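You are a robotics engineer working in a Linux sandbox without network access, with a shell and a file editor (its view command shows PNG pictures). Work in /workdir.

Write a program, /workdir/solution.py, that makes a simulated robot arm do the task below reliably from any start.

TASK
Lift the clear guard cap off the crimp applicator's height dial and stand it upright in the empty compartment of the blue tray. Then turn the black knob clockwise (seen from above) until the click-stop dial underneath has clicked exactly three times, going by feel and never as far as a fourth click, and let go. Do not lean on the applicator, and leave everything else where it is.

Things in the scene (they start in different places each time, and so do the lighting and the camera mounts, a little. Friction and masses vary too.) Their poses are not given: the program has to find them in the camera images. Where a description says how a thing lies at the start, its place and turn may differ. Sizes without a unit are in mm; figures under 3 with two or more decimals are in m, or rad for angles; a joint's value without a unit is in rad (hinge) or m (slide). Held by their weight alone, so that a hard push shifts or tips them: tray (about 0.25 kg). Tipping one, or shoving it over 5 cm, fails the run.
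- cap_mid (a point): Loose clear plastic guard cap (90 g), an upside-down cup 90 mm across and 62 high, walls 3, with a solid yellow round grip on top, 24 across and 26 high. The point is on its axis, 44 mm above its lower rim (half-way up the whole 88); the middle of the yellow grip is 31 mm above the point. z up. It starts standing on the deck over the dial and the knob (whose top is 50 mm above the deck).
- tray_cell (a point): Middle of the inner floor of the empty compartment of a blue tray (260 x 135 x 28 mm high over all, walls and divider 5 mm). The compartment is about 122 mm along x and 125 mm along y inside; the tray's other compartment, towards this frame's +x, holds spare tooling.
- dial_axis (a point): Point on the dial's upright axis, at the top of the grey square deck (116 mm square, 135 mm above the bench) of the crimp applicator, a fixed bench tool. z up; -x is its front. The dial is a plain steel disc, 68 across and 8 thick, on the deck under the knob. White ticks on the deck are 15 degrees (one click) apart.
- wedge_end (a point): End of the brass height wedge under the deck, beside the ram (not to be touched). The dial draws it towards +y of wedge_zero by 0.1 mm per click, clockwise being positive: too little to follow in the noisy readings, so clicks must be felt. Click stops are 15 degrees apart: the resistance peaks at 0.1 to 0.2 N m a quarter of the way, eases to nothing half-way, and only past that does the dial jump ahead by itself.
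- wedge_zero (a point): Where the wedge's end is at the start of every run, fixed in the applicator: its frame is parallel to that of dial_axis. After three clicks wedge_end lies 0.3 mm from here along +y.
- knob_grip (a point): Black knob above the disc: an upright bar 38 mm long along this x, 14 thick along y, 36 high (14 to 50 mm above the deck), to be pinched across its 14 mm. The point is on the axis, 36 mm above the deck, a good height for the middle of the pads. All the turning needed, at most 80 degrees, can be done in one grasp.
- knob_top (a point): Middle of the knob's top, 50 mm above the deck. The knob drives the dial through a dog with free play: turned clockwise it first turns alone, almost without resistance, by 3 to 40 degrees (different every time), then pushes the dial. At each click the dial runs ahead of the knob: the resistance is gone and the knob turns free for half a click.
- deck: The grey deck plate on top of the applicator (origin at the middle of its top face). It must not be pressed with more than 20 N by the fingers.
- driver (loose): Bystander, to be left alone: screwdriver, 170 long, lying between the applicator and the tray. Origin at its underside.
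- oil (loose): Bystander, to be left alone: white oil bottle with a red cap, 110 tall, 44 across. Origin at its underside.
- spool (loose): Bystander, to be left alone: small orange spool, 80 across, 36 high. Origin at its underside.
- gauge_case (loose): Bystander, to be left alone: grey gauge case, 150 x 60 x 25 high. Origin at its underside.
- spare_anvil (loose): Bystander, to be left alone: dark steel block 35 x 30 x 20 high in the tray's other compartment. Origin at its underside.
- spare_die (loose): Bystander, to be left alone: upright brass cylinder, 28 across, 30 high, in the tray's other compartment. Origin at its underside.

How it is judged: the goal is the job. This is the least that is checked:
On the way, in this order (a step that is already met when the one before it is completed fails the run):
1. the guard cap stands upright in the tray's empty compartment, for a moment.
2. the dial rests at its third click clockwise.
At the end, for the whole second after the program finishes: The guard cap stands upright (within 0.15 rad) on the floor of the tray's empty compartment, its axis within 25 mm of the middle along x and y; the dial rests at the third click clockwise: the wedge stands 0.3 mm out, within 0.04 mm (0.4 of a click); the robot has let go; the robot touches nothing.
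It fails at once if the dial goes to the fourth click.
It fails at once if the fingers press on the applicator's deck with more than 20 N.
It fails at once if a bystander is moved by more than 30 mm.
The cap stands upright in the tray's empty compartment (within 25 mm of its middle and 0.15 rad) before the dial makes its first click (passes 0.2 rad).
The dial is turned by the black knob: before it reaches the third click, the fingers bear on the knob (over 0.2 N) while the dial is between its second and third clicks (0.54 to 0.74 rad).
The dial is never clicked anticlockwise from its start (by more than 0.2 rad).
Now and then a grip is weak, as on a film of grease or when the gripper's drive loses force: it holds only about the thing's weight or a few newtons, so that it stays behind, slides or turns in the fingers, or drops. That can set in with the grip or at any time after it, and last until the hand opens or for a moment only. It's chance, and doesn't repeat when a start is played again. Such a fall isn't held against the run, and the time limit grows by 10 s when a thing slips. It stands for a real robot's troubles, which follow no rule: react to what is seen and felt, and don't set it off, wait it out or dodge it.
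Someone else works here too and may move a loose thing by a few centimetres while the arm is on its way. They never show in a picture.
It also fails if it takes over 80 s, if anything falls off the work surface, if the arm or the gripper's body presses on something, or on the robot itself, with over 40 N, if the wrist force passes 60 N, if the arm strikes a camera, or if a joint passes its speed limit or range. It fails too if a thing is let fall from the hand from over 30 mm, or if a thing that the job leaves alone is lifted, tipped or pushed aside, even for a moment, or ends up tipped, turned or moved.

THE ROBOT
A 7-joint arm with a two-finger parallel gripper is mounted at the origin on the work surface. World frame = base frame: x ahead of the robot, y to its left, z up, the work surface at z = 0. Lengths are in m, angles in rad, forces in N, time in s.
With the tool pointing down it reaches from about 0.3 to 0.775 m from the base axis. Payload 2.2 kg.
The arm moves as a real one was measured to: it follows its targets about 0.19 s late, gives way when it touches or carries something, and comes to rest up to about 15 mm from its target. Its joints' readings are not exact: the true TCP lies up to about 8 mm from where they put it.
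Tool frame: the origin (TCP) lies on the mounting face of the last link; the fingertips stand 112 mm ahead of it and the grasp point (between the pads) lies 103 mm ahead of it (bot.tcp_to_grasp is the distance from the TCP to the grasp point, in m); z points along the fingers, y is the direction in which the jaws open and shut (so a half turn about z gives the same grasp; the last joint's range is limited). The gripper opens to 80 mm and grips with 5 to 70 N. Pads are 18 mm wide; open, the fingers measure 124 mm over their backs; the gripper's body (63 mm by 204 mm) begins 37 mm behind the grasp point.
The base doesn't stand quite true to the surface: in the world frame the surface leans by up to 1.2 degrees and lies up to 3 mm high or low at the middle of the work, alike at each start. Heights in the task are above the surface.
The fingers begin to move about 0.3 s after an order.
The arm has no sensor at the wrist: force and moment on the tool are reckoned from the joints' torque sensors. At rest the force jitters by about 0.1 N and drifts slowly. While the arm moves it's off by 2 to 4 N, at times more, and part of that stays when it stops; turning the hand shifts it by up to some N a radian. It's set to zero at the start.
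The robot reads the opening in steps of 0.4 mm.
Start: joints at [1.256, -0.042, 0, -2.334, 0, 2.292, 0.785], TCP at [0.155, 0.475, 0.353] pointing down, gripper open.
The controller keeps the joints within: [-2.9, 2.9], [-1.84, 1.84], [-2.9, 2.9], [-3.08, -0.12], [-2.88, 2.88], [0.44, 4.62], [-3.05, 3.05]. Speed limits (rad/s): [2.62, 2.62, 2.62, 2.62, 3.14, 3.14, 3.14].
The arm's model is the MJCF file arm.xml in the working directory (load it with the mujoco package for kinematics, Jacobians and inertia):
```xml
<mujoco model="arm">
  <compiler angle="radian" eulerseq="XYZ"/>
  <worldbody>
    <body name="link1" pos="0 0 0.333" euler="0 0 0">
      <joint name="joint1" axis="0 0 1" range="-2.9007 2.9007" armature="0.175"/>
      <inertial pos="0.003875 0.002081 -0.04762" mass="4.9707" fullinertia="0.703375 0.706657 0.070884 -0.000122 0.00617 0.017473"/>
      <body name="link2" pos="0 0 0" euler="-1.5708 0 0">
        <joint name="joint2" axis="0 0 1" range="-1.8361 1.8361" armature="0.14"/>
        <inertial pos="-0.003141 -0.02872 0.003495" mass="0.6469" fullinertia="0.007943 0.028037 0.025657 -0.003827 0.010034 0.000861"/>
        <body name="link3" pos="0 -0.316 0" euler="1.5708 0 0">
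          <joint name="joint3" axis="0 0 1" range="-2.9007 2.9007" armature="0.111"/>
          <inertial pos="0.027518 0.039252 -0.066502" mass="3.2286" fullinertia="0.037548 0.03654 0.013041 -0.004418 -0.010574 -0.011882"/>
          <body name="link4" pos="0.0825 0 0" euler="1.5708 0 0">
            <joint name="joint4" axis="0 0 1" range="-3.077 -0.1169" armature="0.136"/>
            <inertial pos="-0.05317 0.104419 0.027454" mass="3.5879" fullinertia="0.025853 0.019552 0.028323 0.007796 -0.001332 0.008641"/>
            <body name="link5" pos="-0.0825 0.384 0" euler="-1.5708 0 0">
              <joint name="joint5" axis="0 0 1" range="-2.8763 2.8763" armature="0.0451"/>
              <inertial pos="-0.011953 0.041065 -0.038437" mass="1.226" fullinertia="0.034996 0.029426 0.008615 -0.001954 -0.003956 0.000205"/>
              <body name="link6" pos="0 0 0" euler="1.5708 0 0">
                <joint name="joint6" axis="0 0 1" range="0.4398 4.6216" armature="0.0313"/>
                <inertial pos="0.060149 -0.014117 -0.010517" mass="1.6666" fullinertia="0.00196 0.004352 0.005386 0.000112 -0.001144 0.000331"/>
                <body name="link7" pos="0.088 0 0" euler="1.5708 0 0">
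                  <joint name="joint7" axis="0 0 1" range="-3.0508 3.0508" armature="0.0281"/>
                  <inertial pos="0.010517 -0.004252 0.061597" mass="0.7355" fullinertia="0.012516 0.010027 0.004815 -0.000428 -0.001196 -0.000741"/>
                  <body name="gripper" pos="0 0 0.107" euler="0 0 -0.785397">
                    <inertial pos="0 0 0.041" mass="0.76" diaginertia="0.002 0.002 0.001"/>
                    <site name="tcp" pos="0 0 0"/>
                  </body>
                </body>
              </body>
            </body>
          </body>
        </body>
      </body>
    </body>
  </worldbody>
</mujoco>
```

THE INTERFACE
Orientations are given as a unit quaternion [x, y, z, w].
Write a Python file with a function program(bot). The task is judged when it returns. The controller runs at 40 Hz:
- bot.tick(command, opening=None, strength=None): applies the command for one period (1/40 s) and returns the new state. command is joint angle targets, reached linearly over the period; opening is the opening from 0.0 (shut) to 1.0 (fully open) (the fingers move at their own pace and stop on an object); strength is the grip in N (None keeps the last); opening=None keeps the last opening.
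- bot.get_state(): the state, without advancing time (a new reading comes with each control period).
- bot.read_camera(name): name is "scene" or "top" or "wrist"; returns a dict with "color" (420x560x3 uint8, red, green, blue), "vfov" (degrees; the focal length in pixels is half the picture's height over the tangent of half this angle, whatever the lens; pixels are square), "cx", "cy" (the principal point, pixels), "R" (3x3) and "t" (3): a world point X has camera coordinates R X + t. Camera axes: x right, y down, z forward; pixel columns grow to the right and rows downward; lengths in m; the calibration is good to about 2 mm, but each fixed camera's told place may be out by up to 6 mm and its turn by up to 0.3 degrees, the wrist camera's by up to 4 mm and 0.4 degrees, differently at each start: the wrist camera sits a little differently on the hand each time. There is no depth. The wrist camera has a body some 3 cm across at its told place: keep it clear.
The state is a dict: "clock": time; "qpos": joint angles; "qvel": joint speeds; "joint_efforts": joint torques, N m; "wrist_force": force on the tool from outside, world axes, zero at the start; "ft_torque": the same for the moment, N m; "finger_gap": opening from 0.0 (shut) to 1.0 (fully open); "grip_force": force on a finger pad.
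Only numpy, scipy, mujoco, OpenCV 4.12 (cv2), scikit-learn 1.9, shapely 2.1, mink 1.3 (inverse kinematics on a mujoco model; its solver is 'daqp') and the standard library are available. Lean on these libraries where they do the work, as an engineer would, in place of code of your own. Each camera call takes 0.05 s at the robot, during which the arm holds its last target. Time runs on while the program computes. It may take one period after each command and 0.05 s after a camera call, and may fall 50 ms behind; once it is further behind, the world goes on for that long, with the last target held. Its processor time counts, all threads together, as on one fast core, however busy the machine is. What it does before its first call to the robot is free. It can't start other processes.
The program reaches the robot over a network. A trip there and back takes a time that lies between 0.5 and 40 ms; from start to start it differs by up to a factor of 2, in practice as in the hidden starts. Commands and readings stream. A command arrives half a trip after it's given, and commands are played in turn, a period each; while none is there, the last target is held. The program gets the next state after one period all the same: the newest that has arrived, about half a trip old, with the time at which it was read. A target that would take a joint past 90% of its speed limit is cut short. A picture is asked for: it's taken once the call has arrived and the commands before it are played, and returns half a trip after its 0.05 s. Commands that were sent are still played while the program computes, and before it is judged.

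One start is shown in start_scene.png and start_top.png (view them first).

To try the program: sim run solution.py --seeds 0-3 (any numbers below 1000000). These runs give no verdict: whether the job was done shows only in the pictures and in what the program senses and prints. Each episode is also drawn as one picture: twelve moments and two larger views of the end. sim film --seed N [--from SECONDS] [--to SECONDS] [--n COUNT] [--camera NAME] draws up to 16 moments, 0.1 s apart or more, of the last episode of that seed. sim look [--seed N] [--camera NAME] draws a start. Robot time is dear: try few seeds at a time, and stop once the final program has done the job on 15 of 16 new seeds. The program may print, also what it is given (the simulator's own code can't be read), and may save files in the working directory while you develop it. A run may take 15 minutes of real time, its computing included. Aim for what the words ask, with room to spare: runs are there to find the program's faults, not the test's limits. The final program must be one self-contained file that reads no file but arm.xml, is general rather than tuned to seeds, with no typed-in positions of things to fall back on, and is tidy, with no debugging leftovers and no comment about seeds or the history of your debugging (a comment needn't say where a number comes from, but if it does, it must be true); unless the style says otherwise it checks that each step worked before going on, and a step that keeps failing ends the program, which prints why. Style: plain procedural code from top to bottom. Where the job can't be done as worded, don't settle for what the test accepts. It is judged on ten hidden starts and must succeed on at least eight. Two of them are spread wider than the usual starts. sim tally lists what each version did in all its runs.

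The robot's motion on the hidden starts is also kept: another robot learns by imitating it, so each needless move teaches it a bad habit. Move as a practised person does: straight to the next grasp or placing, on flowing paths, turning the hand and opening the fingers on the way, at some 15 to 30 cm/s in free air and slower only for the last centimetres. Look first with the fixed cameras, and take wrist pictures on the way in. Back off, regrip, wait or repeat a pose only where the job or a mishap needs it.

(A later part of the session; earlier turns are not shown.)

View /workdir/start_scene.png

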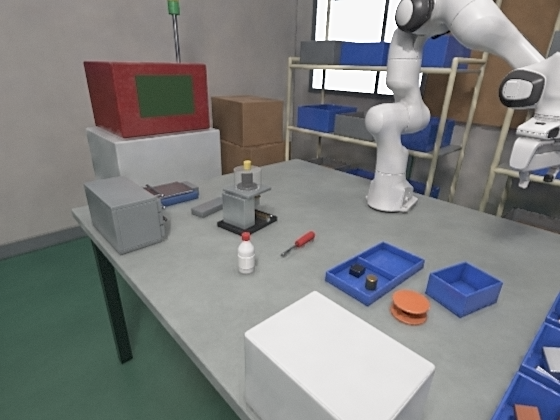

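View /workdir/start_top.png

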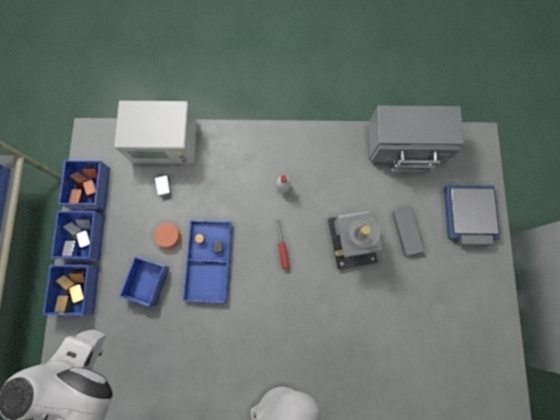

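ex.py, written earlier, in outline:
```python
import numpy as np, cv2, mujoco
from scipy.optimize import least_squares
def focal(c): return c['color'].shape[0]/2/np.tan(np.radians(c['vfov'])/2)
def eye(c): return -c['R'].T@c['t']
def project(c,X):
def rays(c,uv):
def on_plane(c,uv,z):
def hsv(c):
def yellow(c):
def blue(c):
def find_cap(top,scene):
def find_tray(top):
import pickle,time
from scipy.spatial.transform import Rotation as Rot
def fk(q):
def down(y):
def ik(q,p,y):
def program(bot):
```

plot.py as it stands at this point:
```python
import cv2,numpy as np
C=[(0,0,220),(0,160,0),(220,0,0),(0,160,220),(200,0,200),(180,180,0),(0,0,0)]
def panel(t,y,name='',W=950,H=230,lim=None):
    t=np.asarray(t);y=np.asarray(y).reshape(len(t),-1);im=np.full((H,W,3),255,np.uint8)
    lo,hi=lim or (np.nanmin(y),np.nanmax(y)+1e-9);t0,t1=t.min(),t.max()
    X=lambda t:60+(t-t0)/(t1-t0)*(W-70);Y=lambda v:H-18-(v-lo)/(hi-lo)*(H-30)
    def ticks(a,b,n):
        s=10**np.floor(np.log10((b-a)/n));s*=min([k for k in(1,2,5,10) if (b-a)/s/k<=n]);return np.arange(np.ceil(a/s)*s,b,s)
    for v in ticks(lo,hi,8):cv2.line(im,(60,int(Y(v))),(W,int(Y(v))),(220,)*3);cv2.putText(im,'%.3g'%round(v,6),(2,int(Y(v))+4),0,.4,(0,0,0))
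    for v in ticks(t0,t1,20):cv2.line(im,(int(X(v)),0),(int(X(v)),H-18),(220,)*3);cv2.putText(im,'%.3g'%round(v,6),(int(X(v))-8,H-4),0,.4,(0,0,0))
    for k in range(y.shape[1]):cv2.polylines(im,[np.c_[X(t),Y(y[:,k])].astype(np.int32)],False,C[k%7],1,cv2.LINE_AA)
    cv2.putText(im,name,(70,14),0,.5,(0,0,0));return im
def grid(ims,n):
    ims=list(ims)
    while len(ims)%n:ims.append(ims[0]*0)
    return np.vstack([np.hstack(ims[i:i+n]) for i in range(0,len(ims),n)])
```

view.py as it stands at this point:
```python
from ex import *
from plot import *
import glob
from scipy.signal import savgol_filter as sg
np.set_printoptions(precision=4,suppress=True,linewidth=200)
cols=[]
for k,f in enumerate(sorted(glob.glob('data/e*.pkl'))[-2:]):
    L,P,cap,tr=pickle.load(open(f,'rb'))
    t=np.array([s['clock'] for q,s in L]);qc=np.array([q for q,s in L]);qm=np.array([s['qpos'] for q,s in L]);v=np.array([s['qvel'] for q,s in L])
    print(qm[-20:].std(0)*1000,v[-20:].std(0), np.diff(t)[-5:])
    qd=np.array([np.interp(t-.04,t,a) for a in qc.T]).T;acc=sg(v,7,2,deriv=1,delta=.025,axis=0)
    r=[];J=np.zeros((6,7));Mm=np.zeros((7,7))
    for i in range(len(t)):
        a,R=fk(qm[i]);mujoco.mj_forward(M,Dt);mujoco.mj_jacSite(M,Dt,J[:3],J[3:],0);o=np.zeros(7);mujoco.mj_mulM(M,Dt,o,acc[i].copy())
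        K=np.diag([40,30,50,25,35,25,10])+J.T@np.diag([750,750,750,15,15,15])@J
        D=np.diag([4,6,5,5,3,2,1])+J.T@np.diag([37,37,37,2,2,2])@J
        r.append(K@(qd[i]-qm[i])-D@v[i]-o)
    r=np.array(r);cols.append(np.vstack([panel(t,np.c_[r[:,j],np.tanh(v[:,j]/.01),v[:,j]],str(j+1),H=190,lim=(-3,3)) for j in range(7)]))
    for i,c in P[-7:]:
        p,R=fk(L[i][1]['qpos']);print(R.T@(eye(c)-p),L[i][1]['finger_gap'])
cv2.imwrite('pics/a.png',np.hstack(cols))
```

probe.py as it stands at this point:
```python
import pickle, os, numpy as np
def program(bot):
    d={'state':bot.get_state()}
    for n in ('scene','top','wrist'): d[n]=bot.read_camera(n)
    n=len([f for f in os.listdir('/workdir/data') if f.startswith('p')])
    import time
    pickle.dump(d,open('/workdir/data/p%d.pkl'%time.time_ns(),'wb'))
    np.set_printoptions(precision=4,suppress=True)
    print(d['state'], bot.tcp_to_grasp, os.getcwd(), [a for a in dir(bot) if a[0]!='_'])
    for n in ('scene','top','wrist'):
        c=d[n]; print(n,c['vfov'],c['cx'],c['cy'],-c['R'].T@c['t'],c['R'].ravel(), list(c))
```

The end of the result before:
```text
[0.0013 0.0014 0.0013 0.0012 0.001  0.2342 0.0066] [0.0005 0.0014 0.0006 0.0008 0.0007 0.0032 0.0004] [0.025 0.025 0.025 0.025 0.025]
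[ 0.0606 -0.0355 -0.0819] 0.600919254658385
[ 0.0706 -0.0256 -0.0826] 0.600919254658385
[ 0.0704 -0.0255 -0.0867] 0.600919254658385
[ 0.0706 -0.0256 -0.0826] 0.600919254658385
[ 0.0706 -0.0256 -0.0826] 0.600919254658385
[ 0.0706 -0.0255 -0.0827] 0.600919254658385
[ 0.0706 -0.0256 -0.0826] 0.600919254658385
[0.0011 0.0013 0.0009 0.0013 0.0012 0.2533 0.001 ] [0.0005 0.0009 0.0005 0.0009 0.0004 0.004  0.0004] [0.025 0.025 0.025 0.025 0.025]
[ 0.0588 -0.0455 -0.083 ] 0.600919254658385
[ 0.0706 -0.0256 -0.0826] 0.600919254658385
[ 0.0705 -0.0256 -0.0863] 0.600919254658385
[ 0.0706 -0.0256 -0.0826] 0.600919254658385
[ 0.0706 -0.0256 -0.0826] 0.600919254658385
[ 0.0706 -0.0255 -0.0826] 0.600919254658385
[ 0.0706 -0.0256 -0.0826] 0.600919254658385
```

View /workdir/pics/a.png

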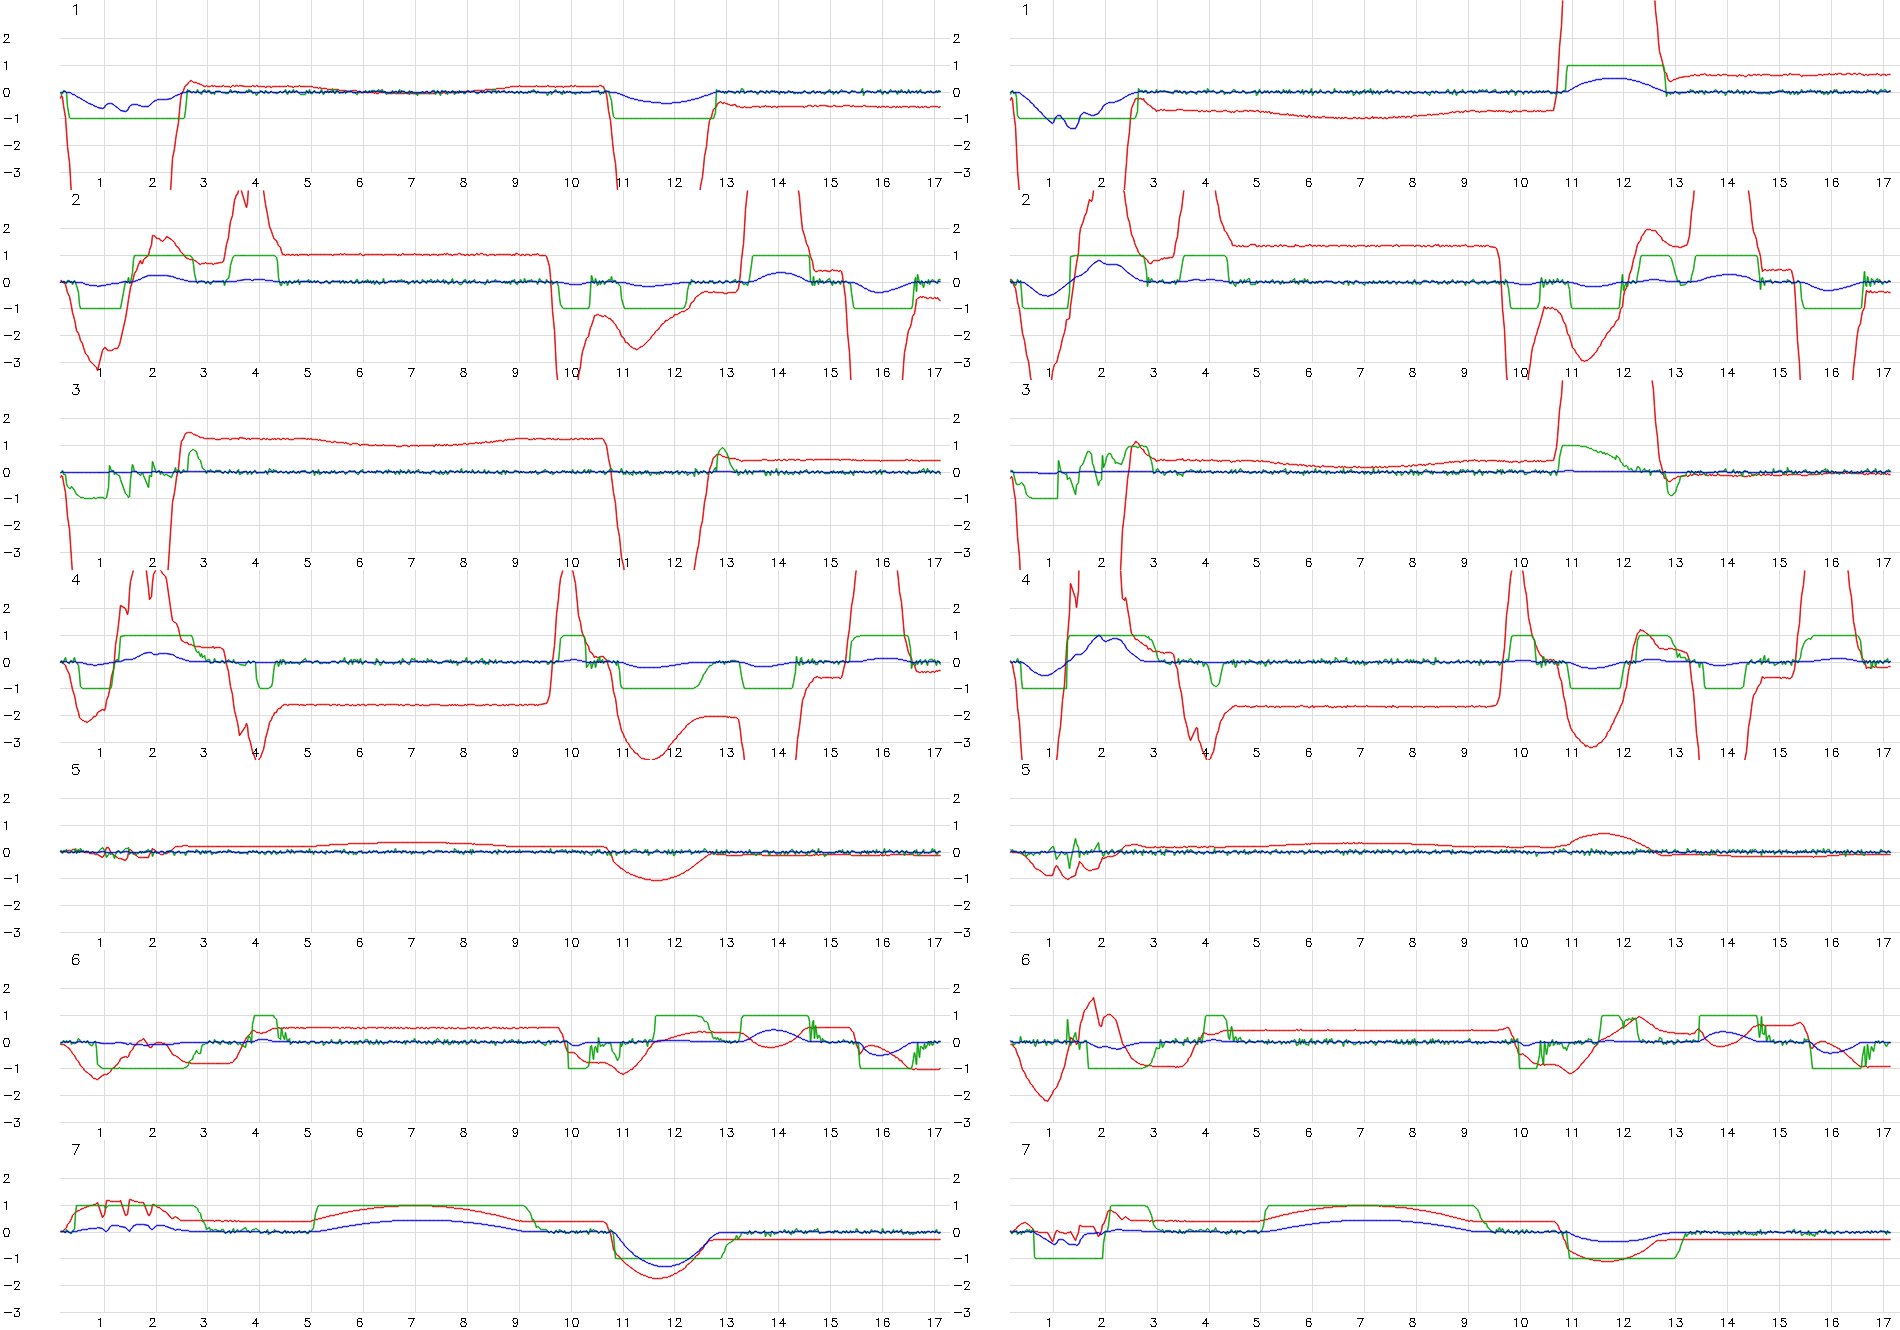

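```bash
cd /workdir; cat > view.py <<'E'
from ex import *
from plot import *
import glob
ims=[]
for k,f in enumerate(sorted(glob.glob('data/e*.pkl'))[-2:]):
    L,P,cap,tr=pickle.load(open(f,'rb'))
    ims.append(cv2.resize((255*(P[0][1]['color'][300:,200:]/255)**.6).astype(np.uint8),None,fx=2.5,fy=2.5,interpolation=cv2.INTER_CUBIC))
    for j in (4,7):
        c=P[j][1];im=c['color'].copy();cv2.drawContours(im,cv2.findContours(yellow(c),0,1)[0],-1,(255,0,0),1)
        ims.append(cv2.resize(im[215:335,200:],None,fx=2.5,fy=2.5,interpolation=cv2.INTER_CUBIC))
cv2.imwrite('pics/w.png',grid([ims[i] for i in (0,3,1,4,2,5)],2)[...,::-1])
E
python view.py
```

View /workdir/pics/w.png

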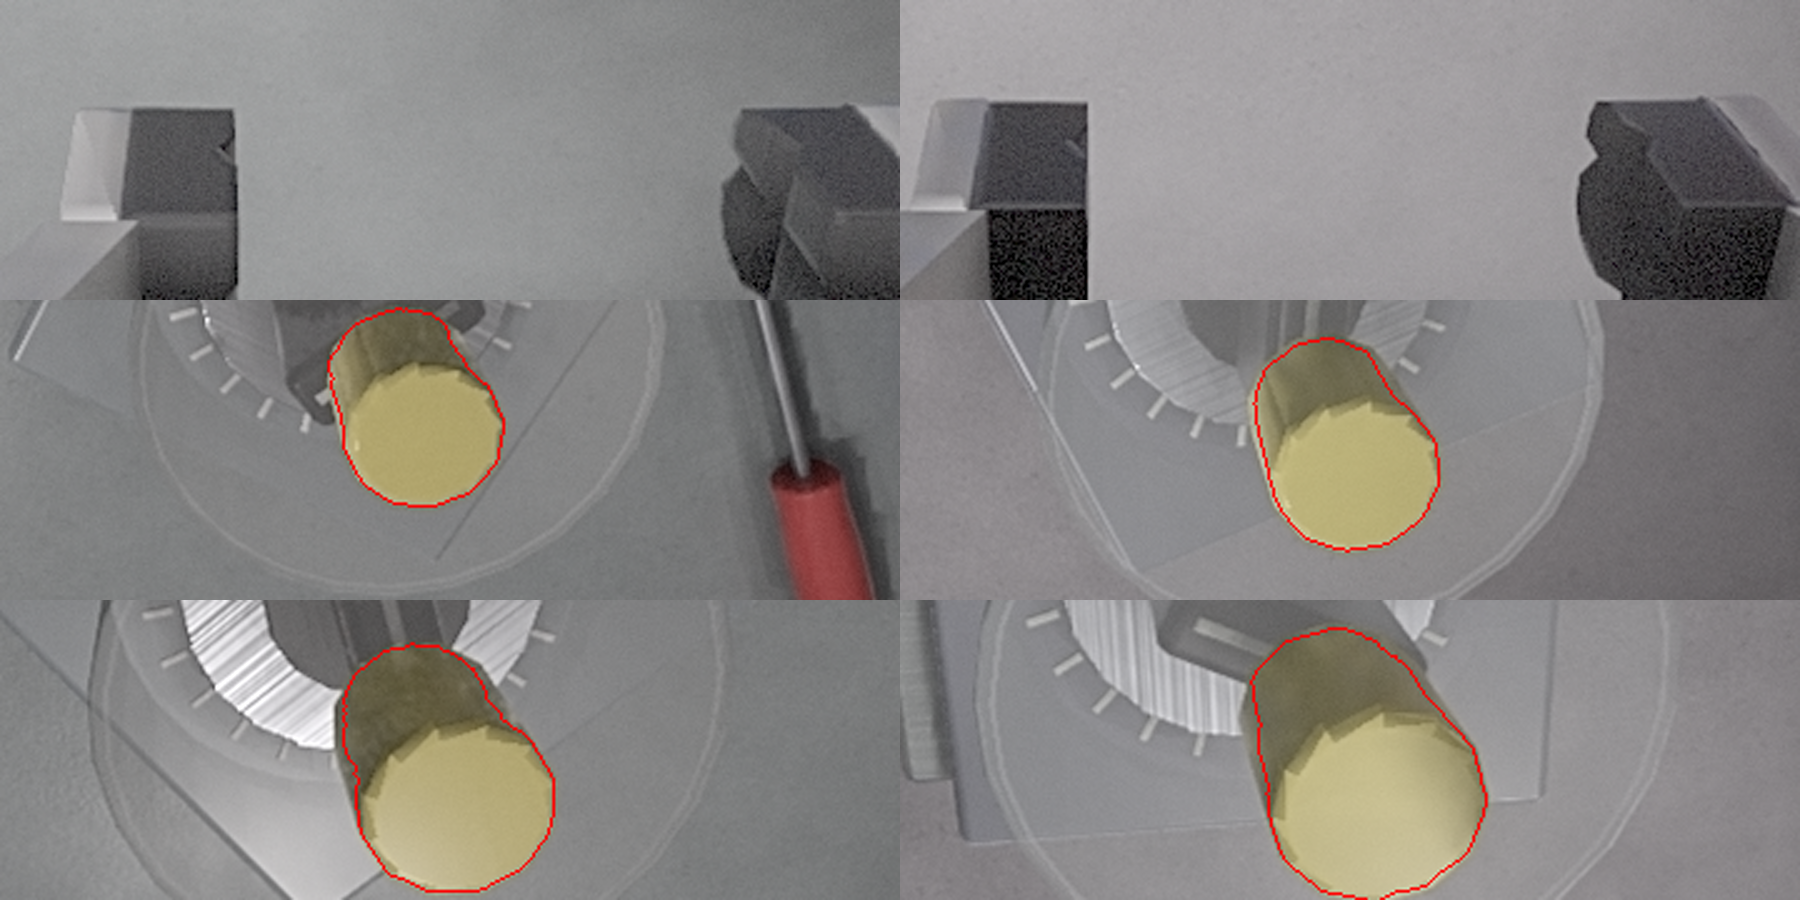

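```bash
cd /workdir; cat > v2.py <<'E'
from ex import *
def plan_view(c,img,centre,half,px):
    n=int(round(half/px));o=np.asarray(centre)-[n*px,n*px,0]
    f=focal(c);K=np.array([[f,0,c['cx']],[0,f,c['cy']],[0,0,1]])
    H=K@np.c_[c['R'][:,0]*px,c['R'][:,1]*px,c['R']@o+c['t']]
    return cv2.warpPerspective(img,H,(2*n+1,2*n+1),flags=cv2.INTER_LINEAR|cv2.WARP_INVERSE_MAP,borderMode=cv2.BORDER_REPLICATE)
def ring(c,guess):
    g=cv2.cvtColor(c['color'],cv2.COLOR_RGB2GRAY);px=.0005
    v=plan_view(c,g,guess,.075,px)
    th=cv2.morphologyEx(cv2.GaussianBlur(v,(3,3),0),cv2.MORPH_TOPHAT,np.ones((9,9),np.uint8));th=np.minimum(th,25).astype(np.float32)
    y,x=np.mgrid[-90:91,-90:91]*px;k=(abs(np.hypot(x,y)-.040)<.004)*np.exp(24j*np.arctan2(y,x))
    r=sum(1j**i*cv2.matchTemplate(th,p.astype(np.float32),cv2.TM_CCORR) for i,p in enumerate((k.real,k.imag)))
    i,j=np.unravel_index(abs(r).argmax(),r.shape)
    return guess+np.r_[(j-60)*px,(i-60)*px,0],abs(r).max()/abs(k).sum(),np.angle(r[i,j])/24,th,abs(r)
if __name__=='__main__':
  from plot import *
  import glob
  ims=[]
  for k,f in enumerate(sorted(glob.glob('data/e*.pkl'))[-2:]):
    L,P,cap,tr=pickle.load(open(f,'rb'))
    for j in (3,4,6,7):
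        c=P[j][1];t0=time.process_time();p,s,ph,th,r=ring(c,cap-[0,0,.075]);print(p,s,ph,time.process_time()-t0)
        v=plan_view(c,c['color'],p,.05,.00025)
        for R in (.035,.045):cv2.circle(v,(200,200),int(R/.00025),(255,0,0))
        ims.append(np.vstack([v,cv2.cvtColor(cv2.resize(np.uint8(r/r.max()*255),(401,401)),cv2.COLOR_GRAY2RGB)]))
  cv2.imwrite('pics/w.png',grid(ims,4)[...,::-1])
E
python v2.py
```

View /workdir/pics/w.png

```text
[0.52046962 0.19576966 0.14705194] 1.4742462475622213 0.051024437 0.01221822699999997
[0.51996962 0.19526966 0.14705194] 1.6340399747322314 0.04884013 0.009858126999999994
[0.52046962 0.19576966 0.14705194] 1.6835806904717683 0.044562306 0.008559082999999967
[0.52146962 0.19626966 0.14705194] 1.4263592550458148 0.055132348 0.009034733000000017
[ 0.60937649 -0.18493217  0.13108165] 2.416305836738484 -0.063393444 0.009302152999999924
[ 0.60737649 -0.18493217  0.13108165] 2.2457215534453936 -0.06297616 0.008594776000000026
[ 0.60737649 -0.18443217  0.13108165] 2.1606994296371966 -0.062908836 0.008981412000000022
[ 0.61237649 -0.18243217  0.13108165] 2.1349523278850917 -0.059720427 0.00858963299999993
```

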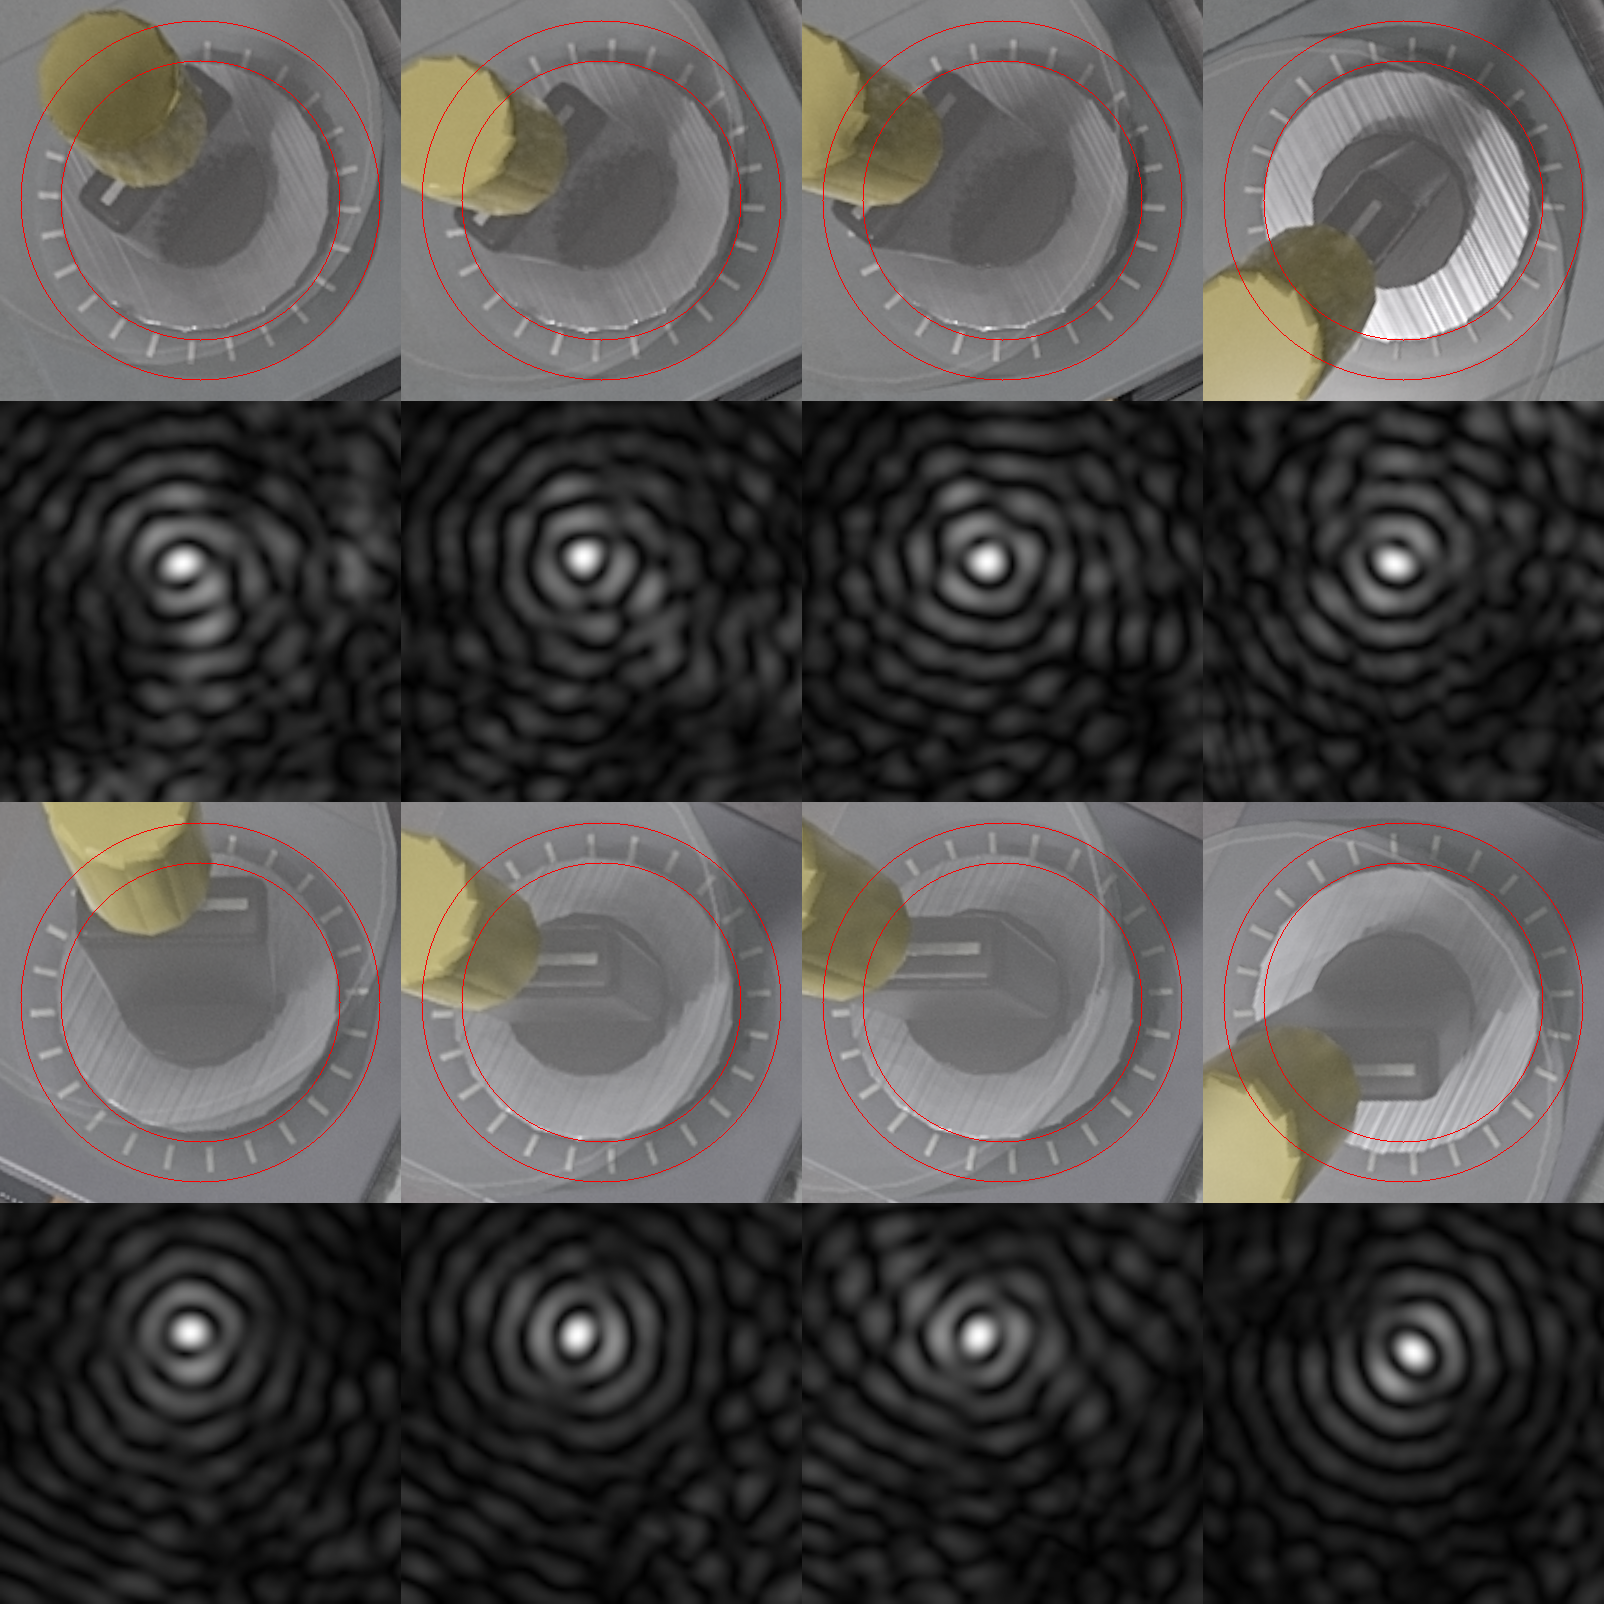

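```bash
cd /workdir; cat > probe.py <<'E'
import pickle, time
def program(bot):
    d={'state':bot.get_state()}
    for n in ('scene','top'): d[n]=bot.read_camera(n)
    g=[bot.tick(d['state']['qpos'],.6)['finger_gap'] for i in range(32)]
    d['wrist']=bot.read_camera('wrist');d['g']=g
    pickle.dump(d,open('/workdir/data/q%d.pkl'%time.time_ns(),'wb'))
E
sim run probe.py --seeds 12-35 | tail -1
cat > view.py <<'E'
from v2 import *
from plot import *
import glob,pickle
np.set_printoptions(precision=4,suppress=True,linewidth=200)
def gap_point(c,gap):
    g=cv2.GaussianBlur(cv2.cvtColor(c['color'],cv2.COLOR_RGB2GRAY),(3,3),0).astype(float)
    def edge(prof):
        d=-np.diff(np.log(prof+20));i=int(np.argmax(d>.6*d.max()));i+=int(d[i:i+3].argmax());w=np.clip(d[max(i-1,0):i+2],0,None)
        return w@np.arange(max(i-1,0),i+2)[:len(w)]/w.sum()+.5
    row=305+edge(g[305:375,262:272].mean(1));r=int(row)
    left=390-edge(g[r+25:r+45,390:240:-1].mean(0))
    right=390+edge(g[r+33:r+43,390:540].mean(0))
    Z=focal(c)*gap/(right-left)
    return np.array([((left+right)/2-c['cx'])*Z/focal(c),(row-c['cy'])*Z/focal(c),Z]),(row,left,right)
G=[];ims=[];T=[]
for f in sorted(glob.glob('data/q*.pkl')):
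    d=pickle.load(open(f,'rb'));g,(r,a,b)=gap_point(d['wrist'],d['g'][-1]*.08);G.append(g)
    print(g*1000,d['g'][-1],[(round(g,4),p) for g,p,_,_ in find_cap(d['top'],d['scene'])],[(c,round(a,2),round(w),round(h)) for c,a,w,h in find_tray(d['top'])])
    im=d['wrist']['color'].copy();cv2.rectangle(im,(round(a),round(r)),(round(b),430),(255,0,0));ims.append(im[310:,200:]);T.append(d['top']['color'][110:340,90:470])
print(np.mean(G,0)*1000,np.std(G,0)*1000,(np.max(G,0)+np.min(G,0))*500,np.array(d['g']))
cv2.imwrite('pics/w.png',grid(ims,4)[...,::-1]);cv2.imwrite('pics/tops.png',grid(T,5)[...,::-1])
E
python view.py | sed 's/np.float64//g;s/array//g'
```

View /workdir/pics/w.png

View /workdir/pics/tops.png

```text
24 run
[ 26.48    33.6167 111.6727] 0.600919254658385 [((0.0031), ([ 0.4857, -0.27  ,  0.2033]))] [(([0.6187, 0.1418]), (0.14), 269, 140)]
[ 25.1053  31.0408 108.6518] 0.600919254658385 [((0.003), ([ 0.4539, -0.1455,  0.2097]))] [(([0.5813, 0.2511]), (-0.23), 268, 144)]
[ 27.451   32.2623 110.1637] 0.600919254658385 [((0.0059), ([ 0.4975, -0.1122,  0.2122]))] [(([0.5015, 0.2425]), (-0.3), 262, 141)]
[ 21.2998  31.2863 107.8585] 0.600919254658385 [((0.0024), ([0.5486, 0.3089, 0.2141]))] [(([ 0.584 , -0.2465]), (-0.09), 264, 138)]
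[ 24.38    34.1878 109.6596] 0.600919254658385 [((0.0017), ([ 0.4507, -0.1838,  0.2025]))] [(([0.5898, 0.0691]), (0.22), 265, 140)]
[ 24.3779  29.7984 107.5666] 0.600919254658385 [((0.0086), ([0.461 , 0.1271, 0.2097]))] [(([ 0.4779, -0.1695]), (0.07), 259, 137)]
[ 23.1623  32.3939 111.4002] 0.600919254658385 [((0.0), ([ 0.6136, -0.177 ,  0.2132]))] [(([0.5475, 0.1161]), (0.01), 262, 135)]
[ 25.8937  34.6433 109.3071] 0.600919254658385 [((0.0014), ([ 0.5669, -0.1418,  0.2081]))] [(([0.4733, 0.1438]), (0.05), 266, 142)]
[ 25.6056  31.7696 110.2278] 0.600919254658385 [((0.004), ([ 0.4702, -0.1517,  0.2064]))] [(([0.513 , 0.2235]), (0.29), 271, 142)]
[ 25.1155  30.4262 109.6499] 0.600919254658385 [((0.0031), ([0.5565, 0.277 , 0.2224]))] [(([ 0.5986, -0.2776]), (-0.23), 268, 137)]
[ 25.5799  33.2806 108.1525] 0.600919254658385 [((0.008), ([0.4756, 0.3127, 0.2142]))] [(([ 0.6405, -0.1238]), (-0.18), 266, 138)]
[ 25.7106  32.6448 112.7719] 0.600919254658385 [((0.0069), ([ 0.591 , -0.1161,  0.2091]))] [(([0.5635, 0.1715]), (0.2), 267, 140)]
[ 21.7991  27.8362 110.5645] 0.600919254658385 [((0.0068), ([ 0.4805, -0.1144,  0.2082]))] [(([0.4577, 0.2911]), (-0.24), 260, 140)]
[ 22.5135  33.4718 110.9909] 0.600919254658385 [((0.0013), ([0.5281, 0.1341, 0.2098]))] [(([ 0.4429, -0.285 ]), (0.18), 257, 137)]
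[ 24.4431  34.8492 110.9246] 0.600919254658385 [((0.0022), ([0.4468, 0.0707, 0.2024]))] [(([ 0.5292, -0.2437]), (-0.21), 263, 137)]
[ 27.9432  30.8844 113.2604] 0.600919254658385 [((0.0038), ([ 0.5719, -0.1471,  0.209 ]))] [(([0.6018, 0.1038]), (-0.18), 267, 138)]
[ 23.1501  29.4189 111.5872] 0.600919254658385 [] [(([ 0.5782, -0.3018]), (0.27), 269, 145)]
[ 25.6767  34.4152 110.3614] 0.600919254658385 [((0.0043), ([0.4376, 0.299 , 0.2098]))] [(([ 0.5219, -0.1898]), (-0.06), 264, 138)]
[ 28.3706  29.7852 111.2023] 0.600919254658385 [((0.0013), ([ 0.5492, -0.3321,  0.2124]))] [(([0.4996, 0.2841]), (-0.2), 271, 146)]
[ 25.4947  33.518  113.5596] 0.600919254658385 [((0.001), ([0.547 , 0.2275, 0.2105]))] [(([ 0.491 , -0.0628]), (-0.24), 264, 137)]
[ 24.9804  31.5166 109.596 ] 0.600919254658385 [((0.0046), ([ 0.6518, -0.253 ,  0.2147]))] [(([0.46  , 0.2366]), (0.1), 263, 138)]
[ 25.7119  27.5882 111.1613] 0.600919254658385 [((0.0028), ([ 0.4803, -0.0916,  0.2095]))] [(([0.5801, 0.2406]), (0.02), 267, 141)]
[ 23.0154  33.9082 110.1885] 0.600919254658385 [((0.0013), ([0.456 , 0.2248, 0.213 ]))] [(([ 0.6462, -0.2184]), (0.23), 266, 141)]
[ 26.2233  33.4234 115.1409] 0.600919254658385 [((0.0019), ([ 0.5915, -0.2984,  0.2094]))] [(([0.5511, 0.1034]), (0.25), 268, 139)]
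[ 24.9785  31.9986 110.6508] [1.7664 2.0352 1.7835] [ 24.8352  31.2187 111.3538] [1.     1.     1.     1.     1.     1.     1.     1.     1.     1.     1.     1.     1.     0.9911 0.9731 0.9507 0.9238 0.8969 0.8655 0.8341 0.8027 0.7758 0.7444 0.713  0.6816 0.6502 0.6278 0.6189
 0.6099 0.6054 0.6054 0.6009]
```

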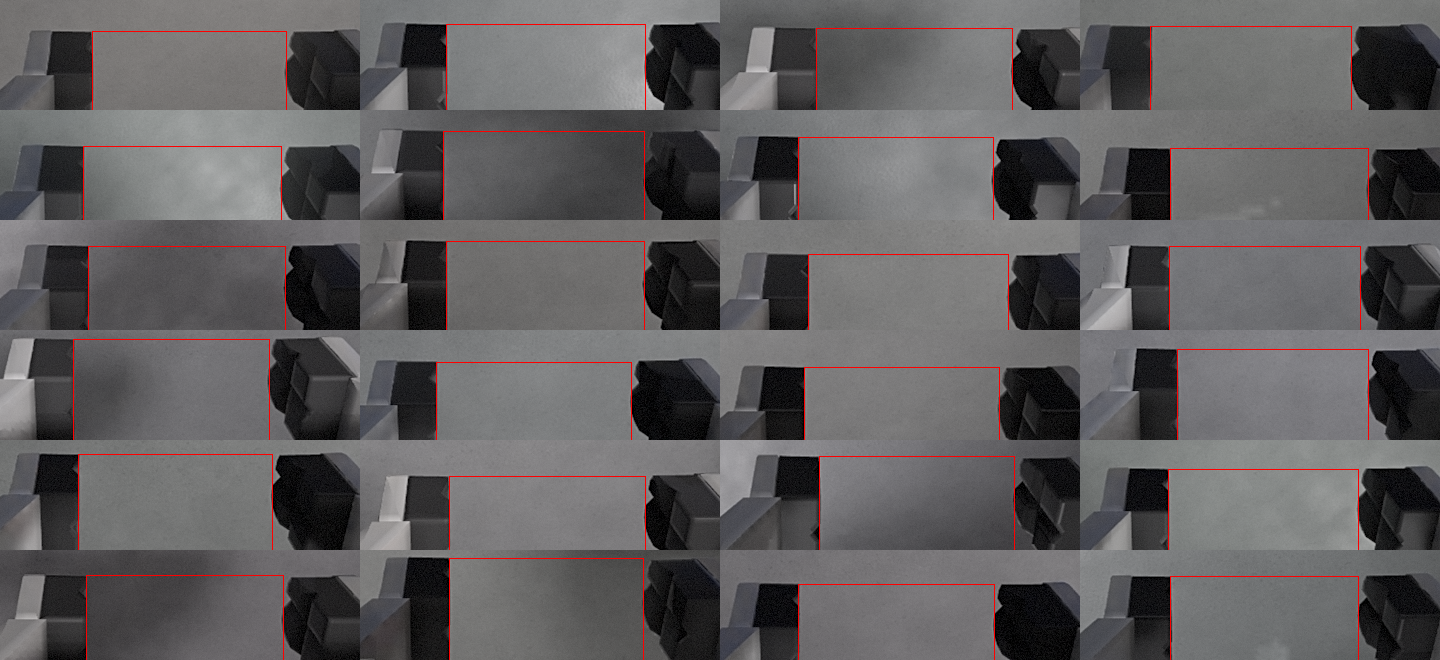

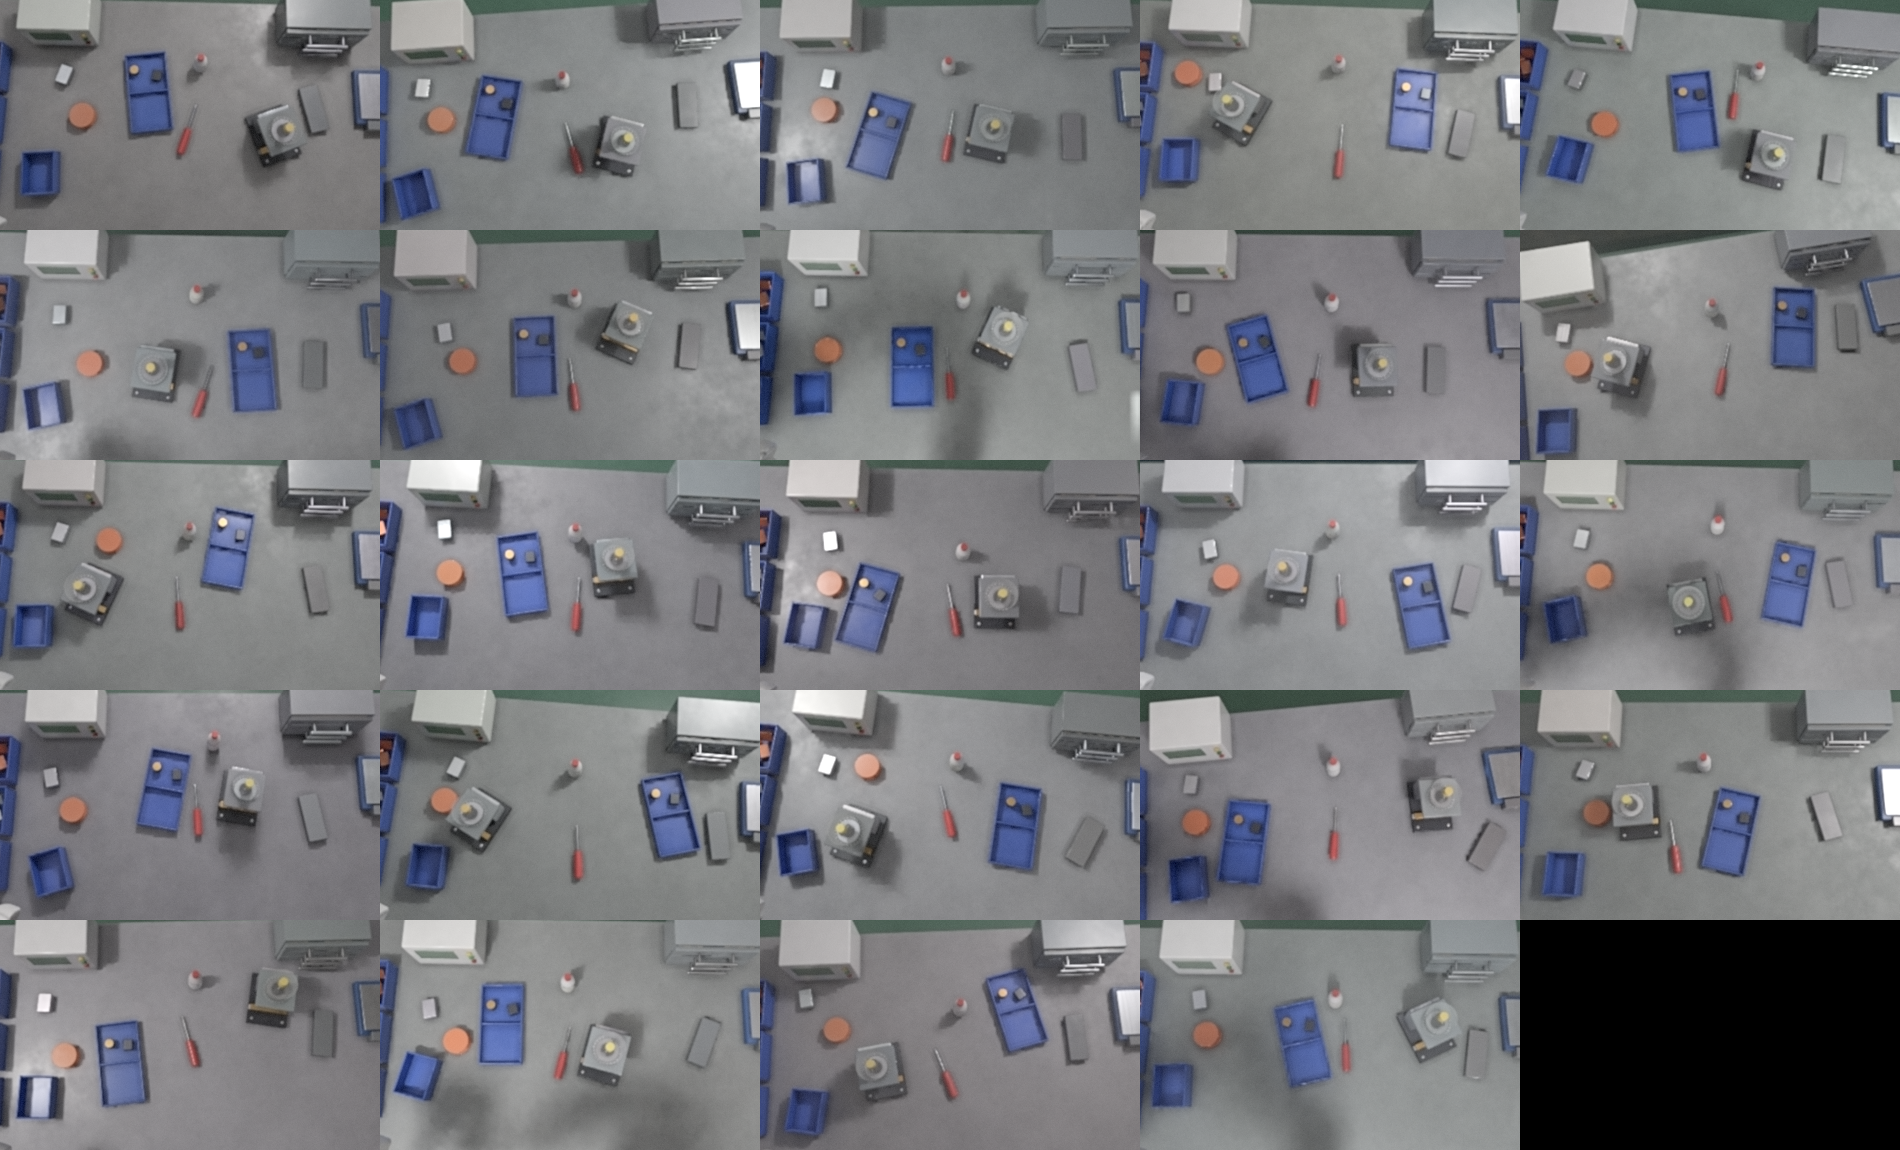

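```bash
cd /workdir; cat > view.py <<'E'
from v2 import *
import glob,pickle
d=pickle.load(open(sorted(glob.glob('data/q*.pkl'))[16],'rb'))
o=[]
for n in('top','scene'):
    c=d[n];im=c['color'].copy();cv2.drawContours(im,cv2.findContours(yellow(c),0,1)[0],-1,(255,0,0),1);o.append(cv2.resize(im,None,fx=1.7,fy=1.7))
cv2.imwrite('pics/w.png',np.hstack(o)[...,::-1])
E
python view.py
```

View /workdir/pics/w.png

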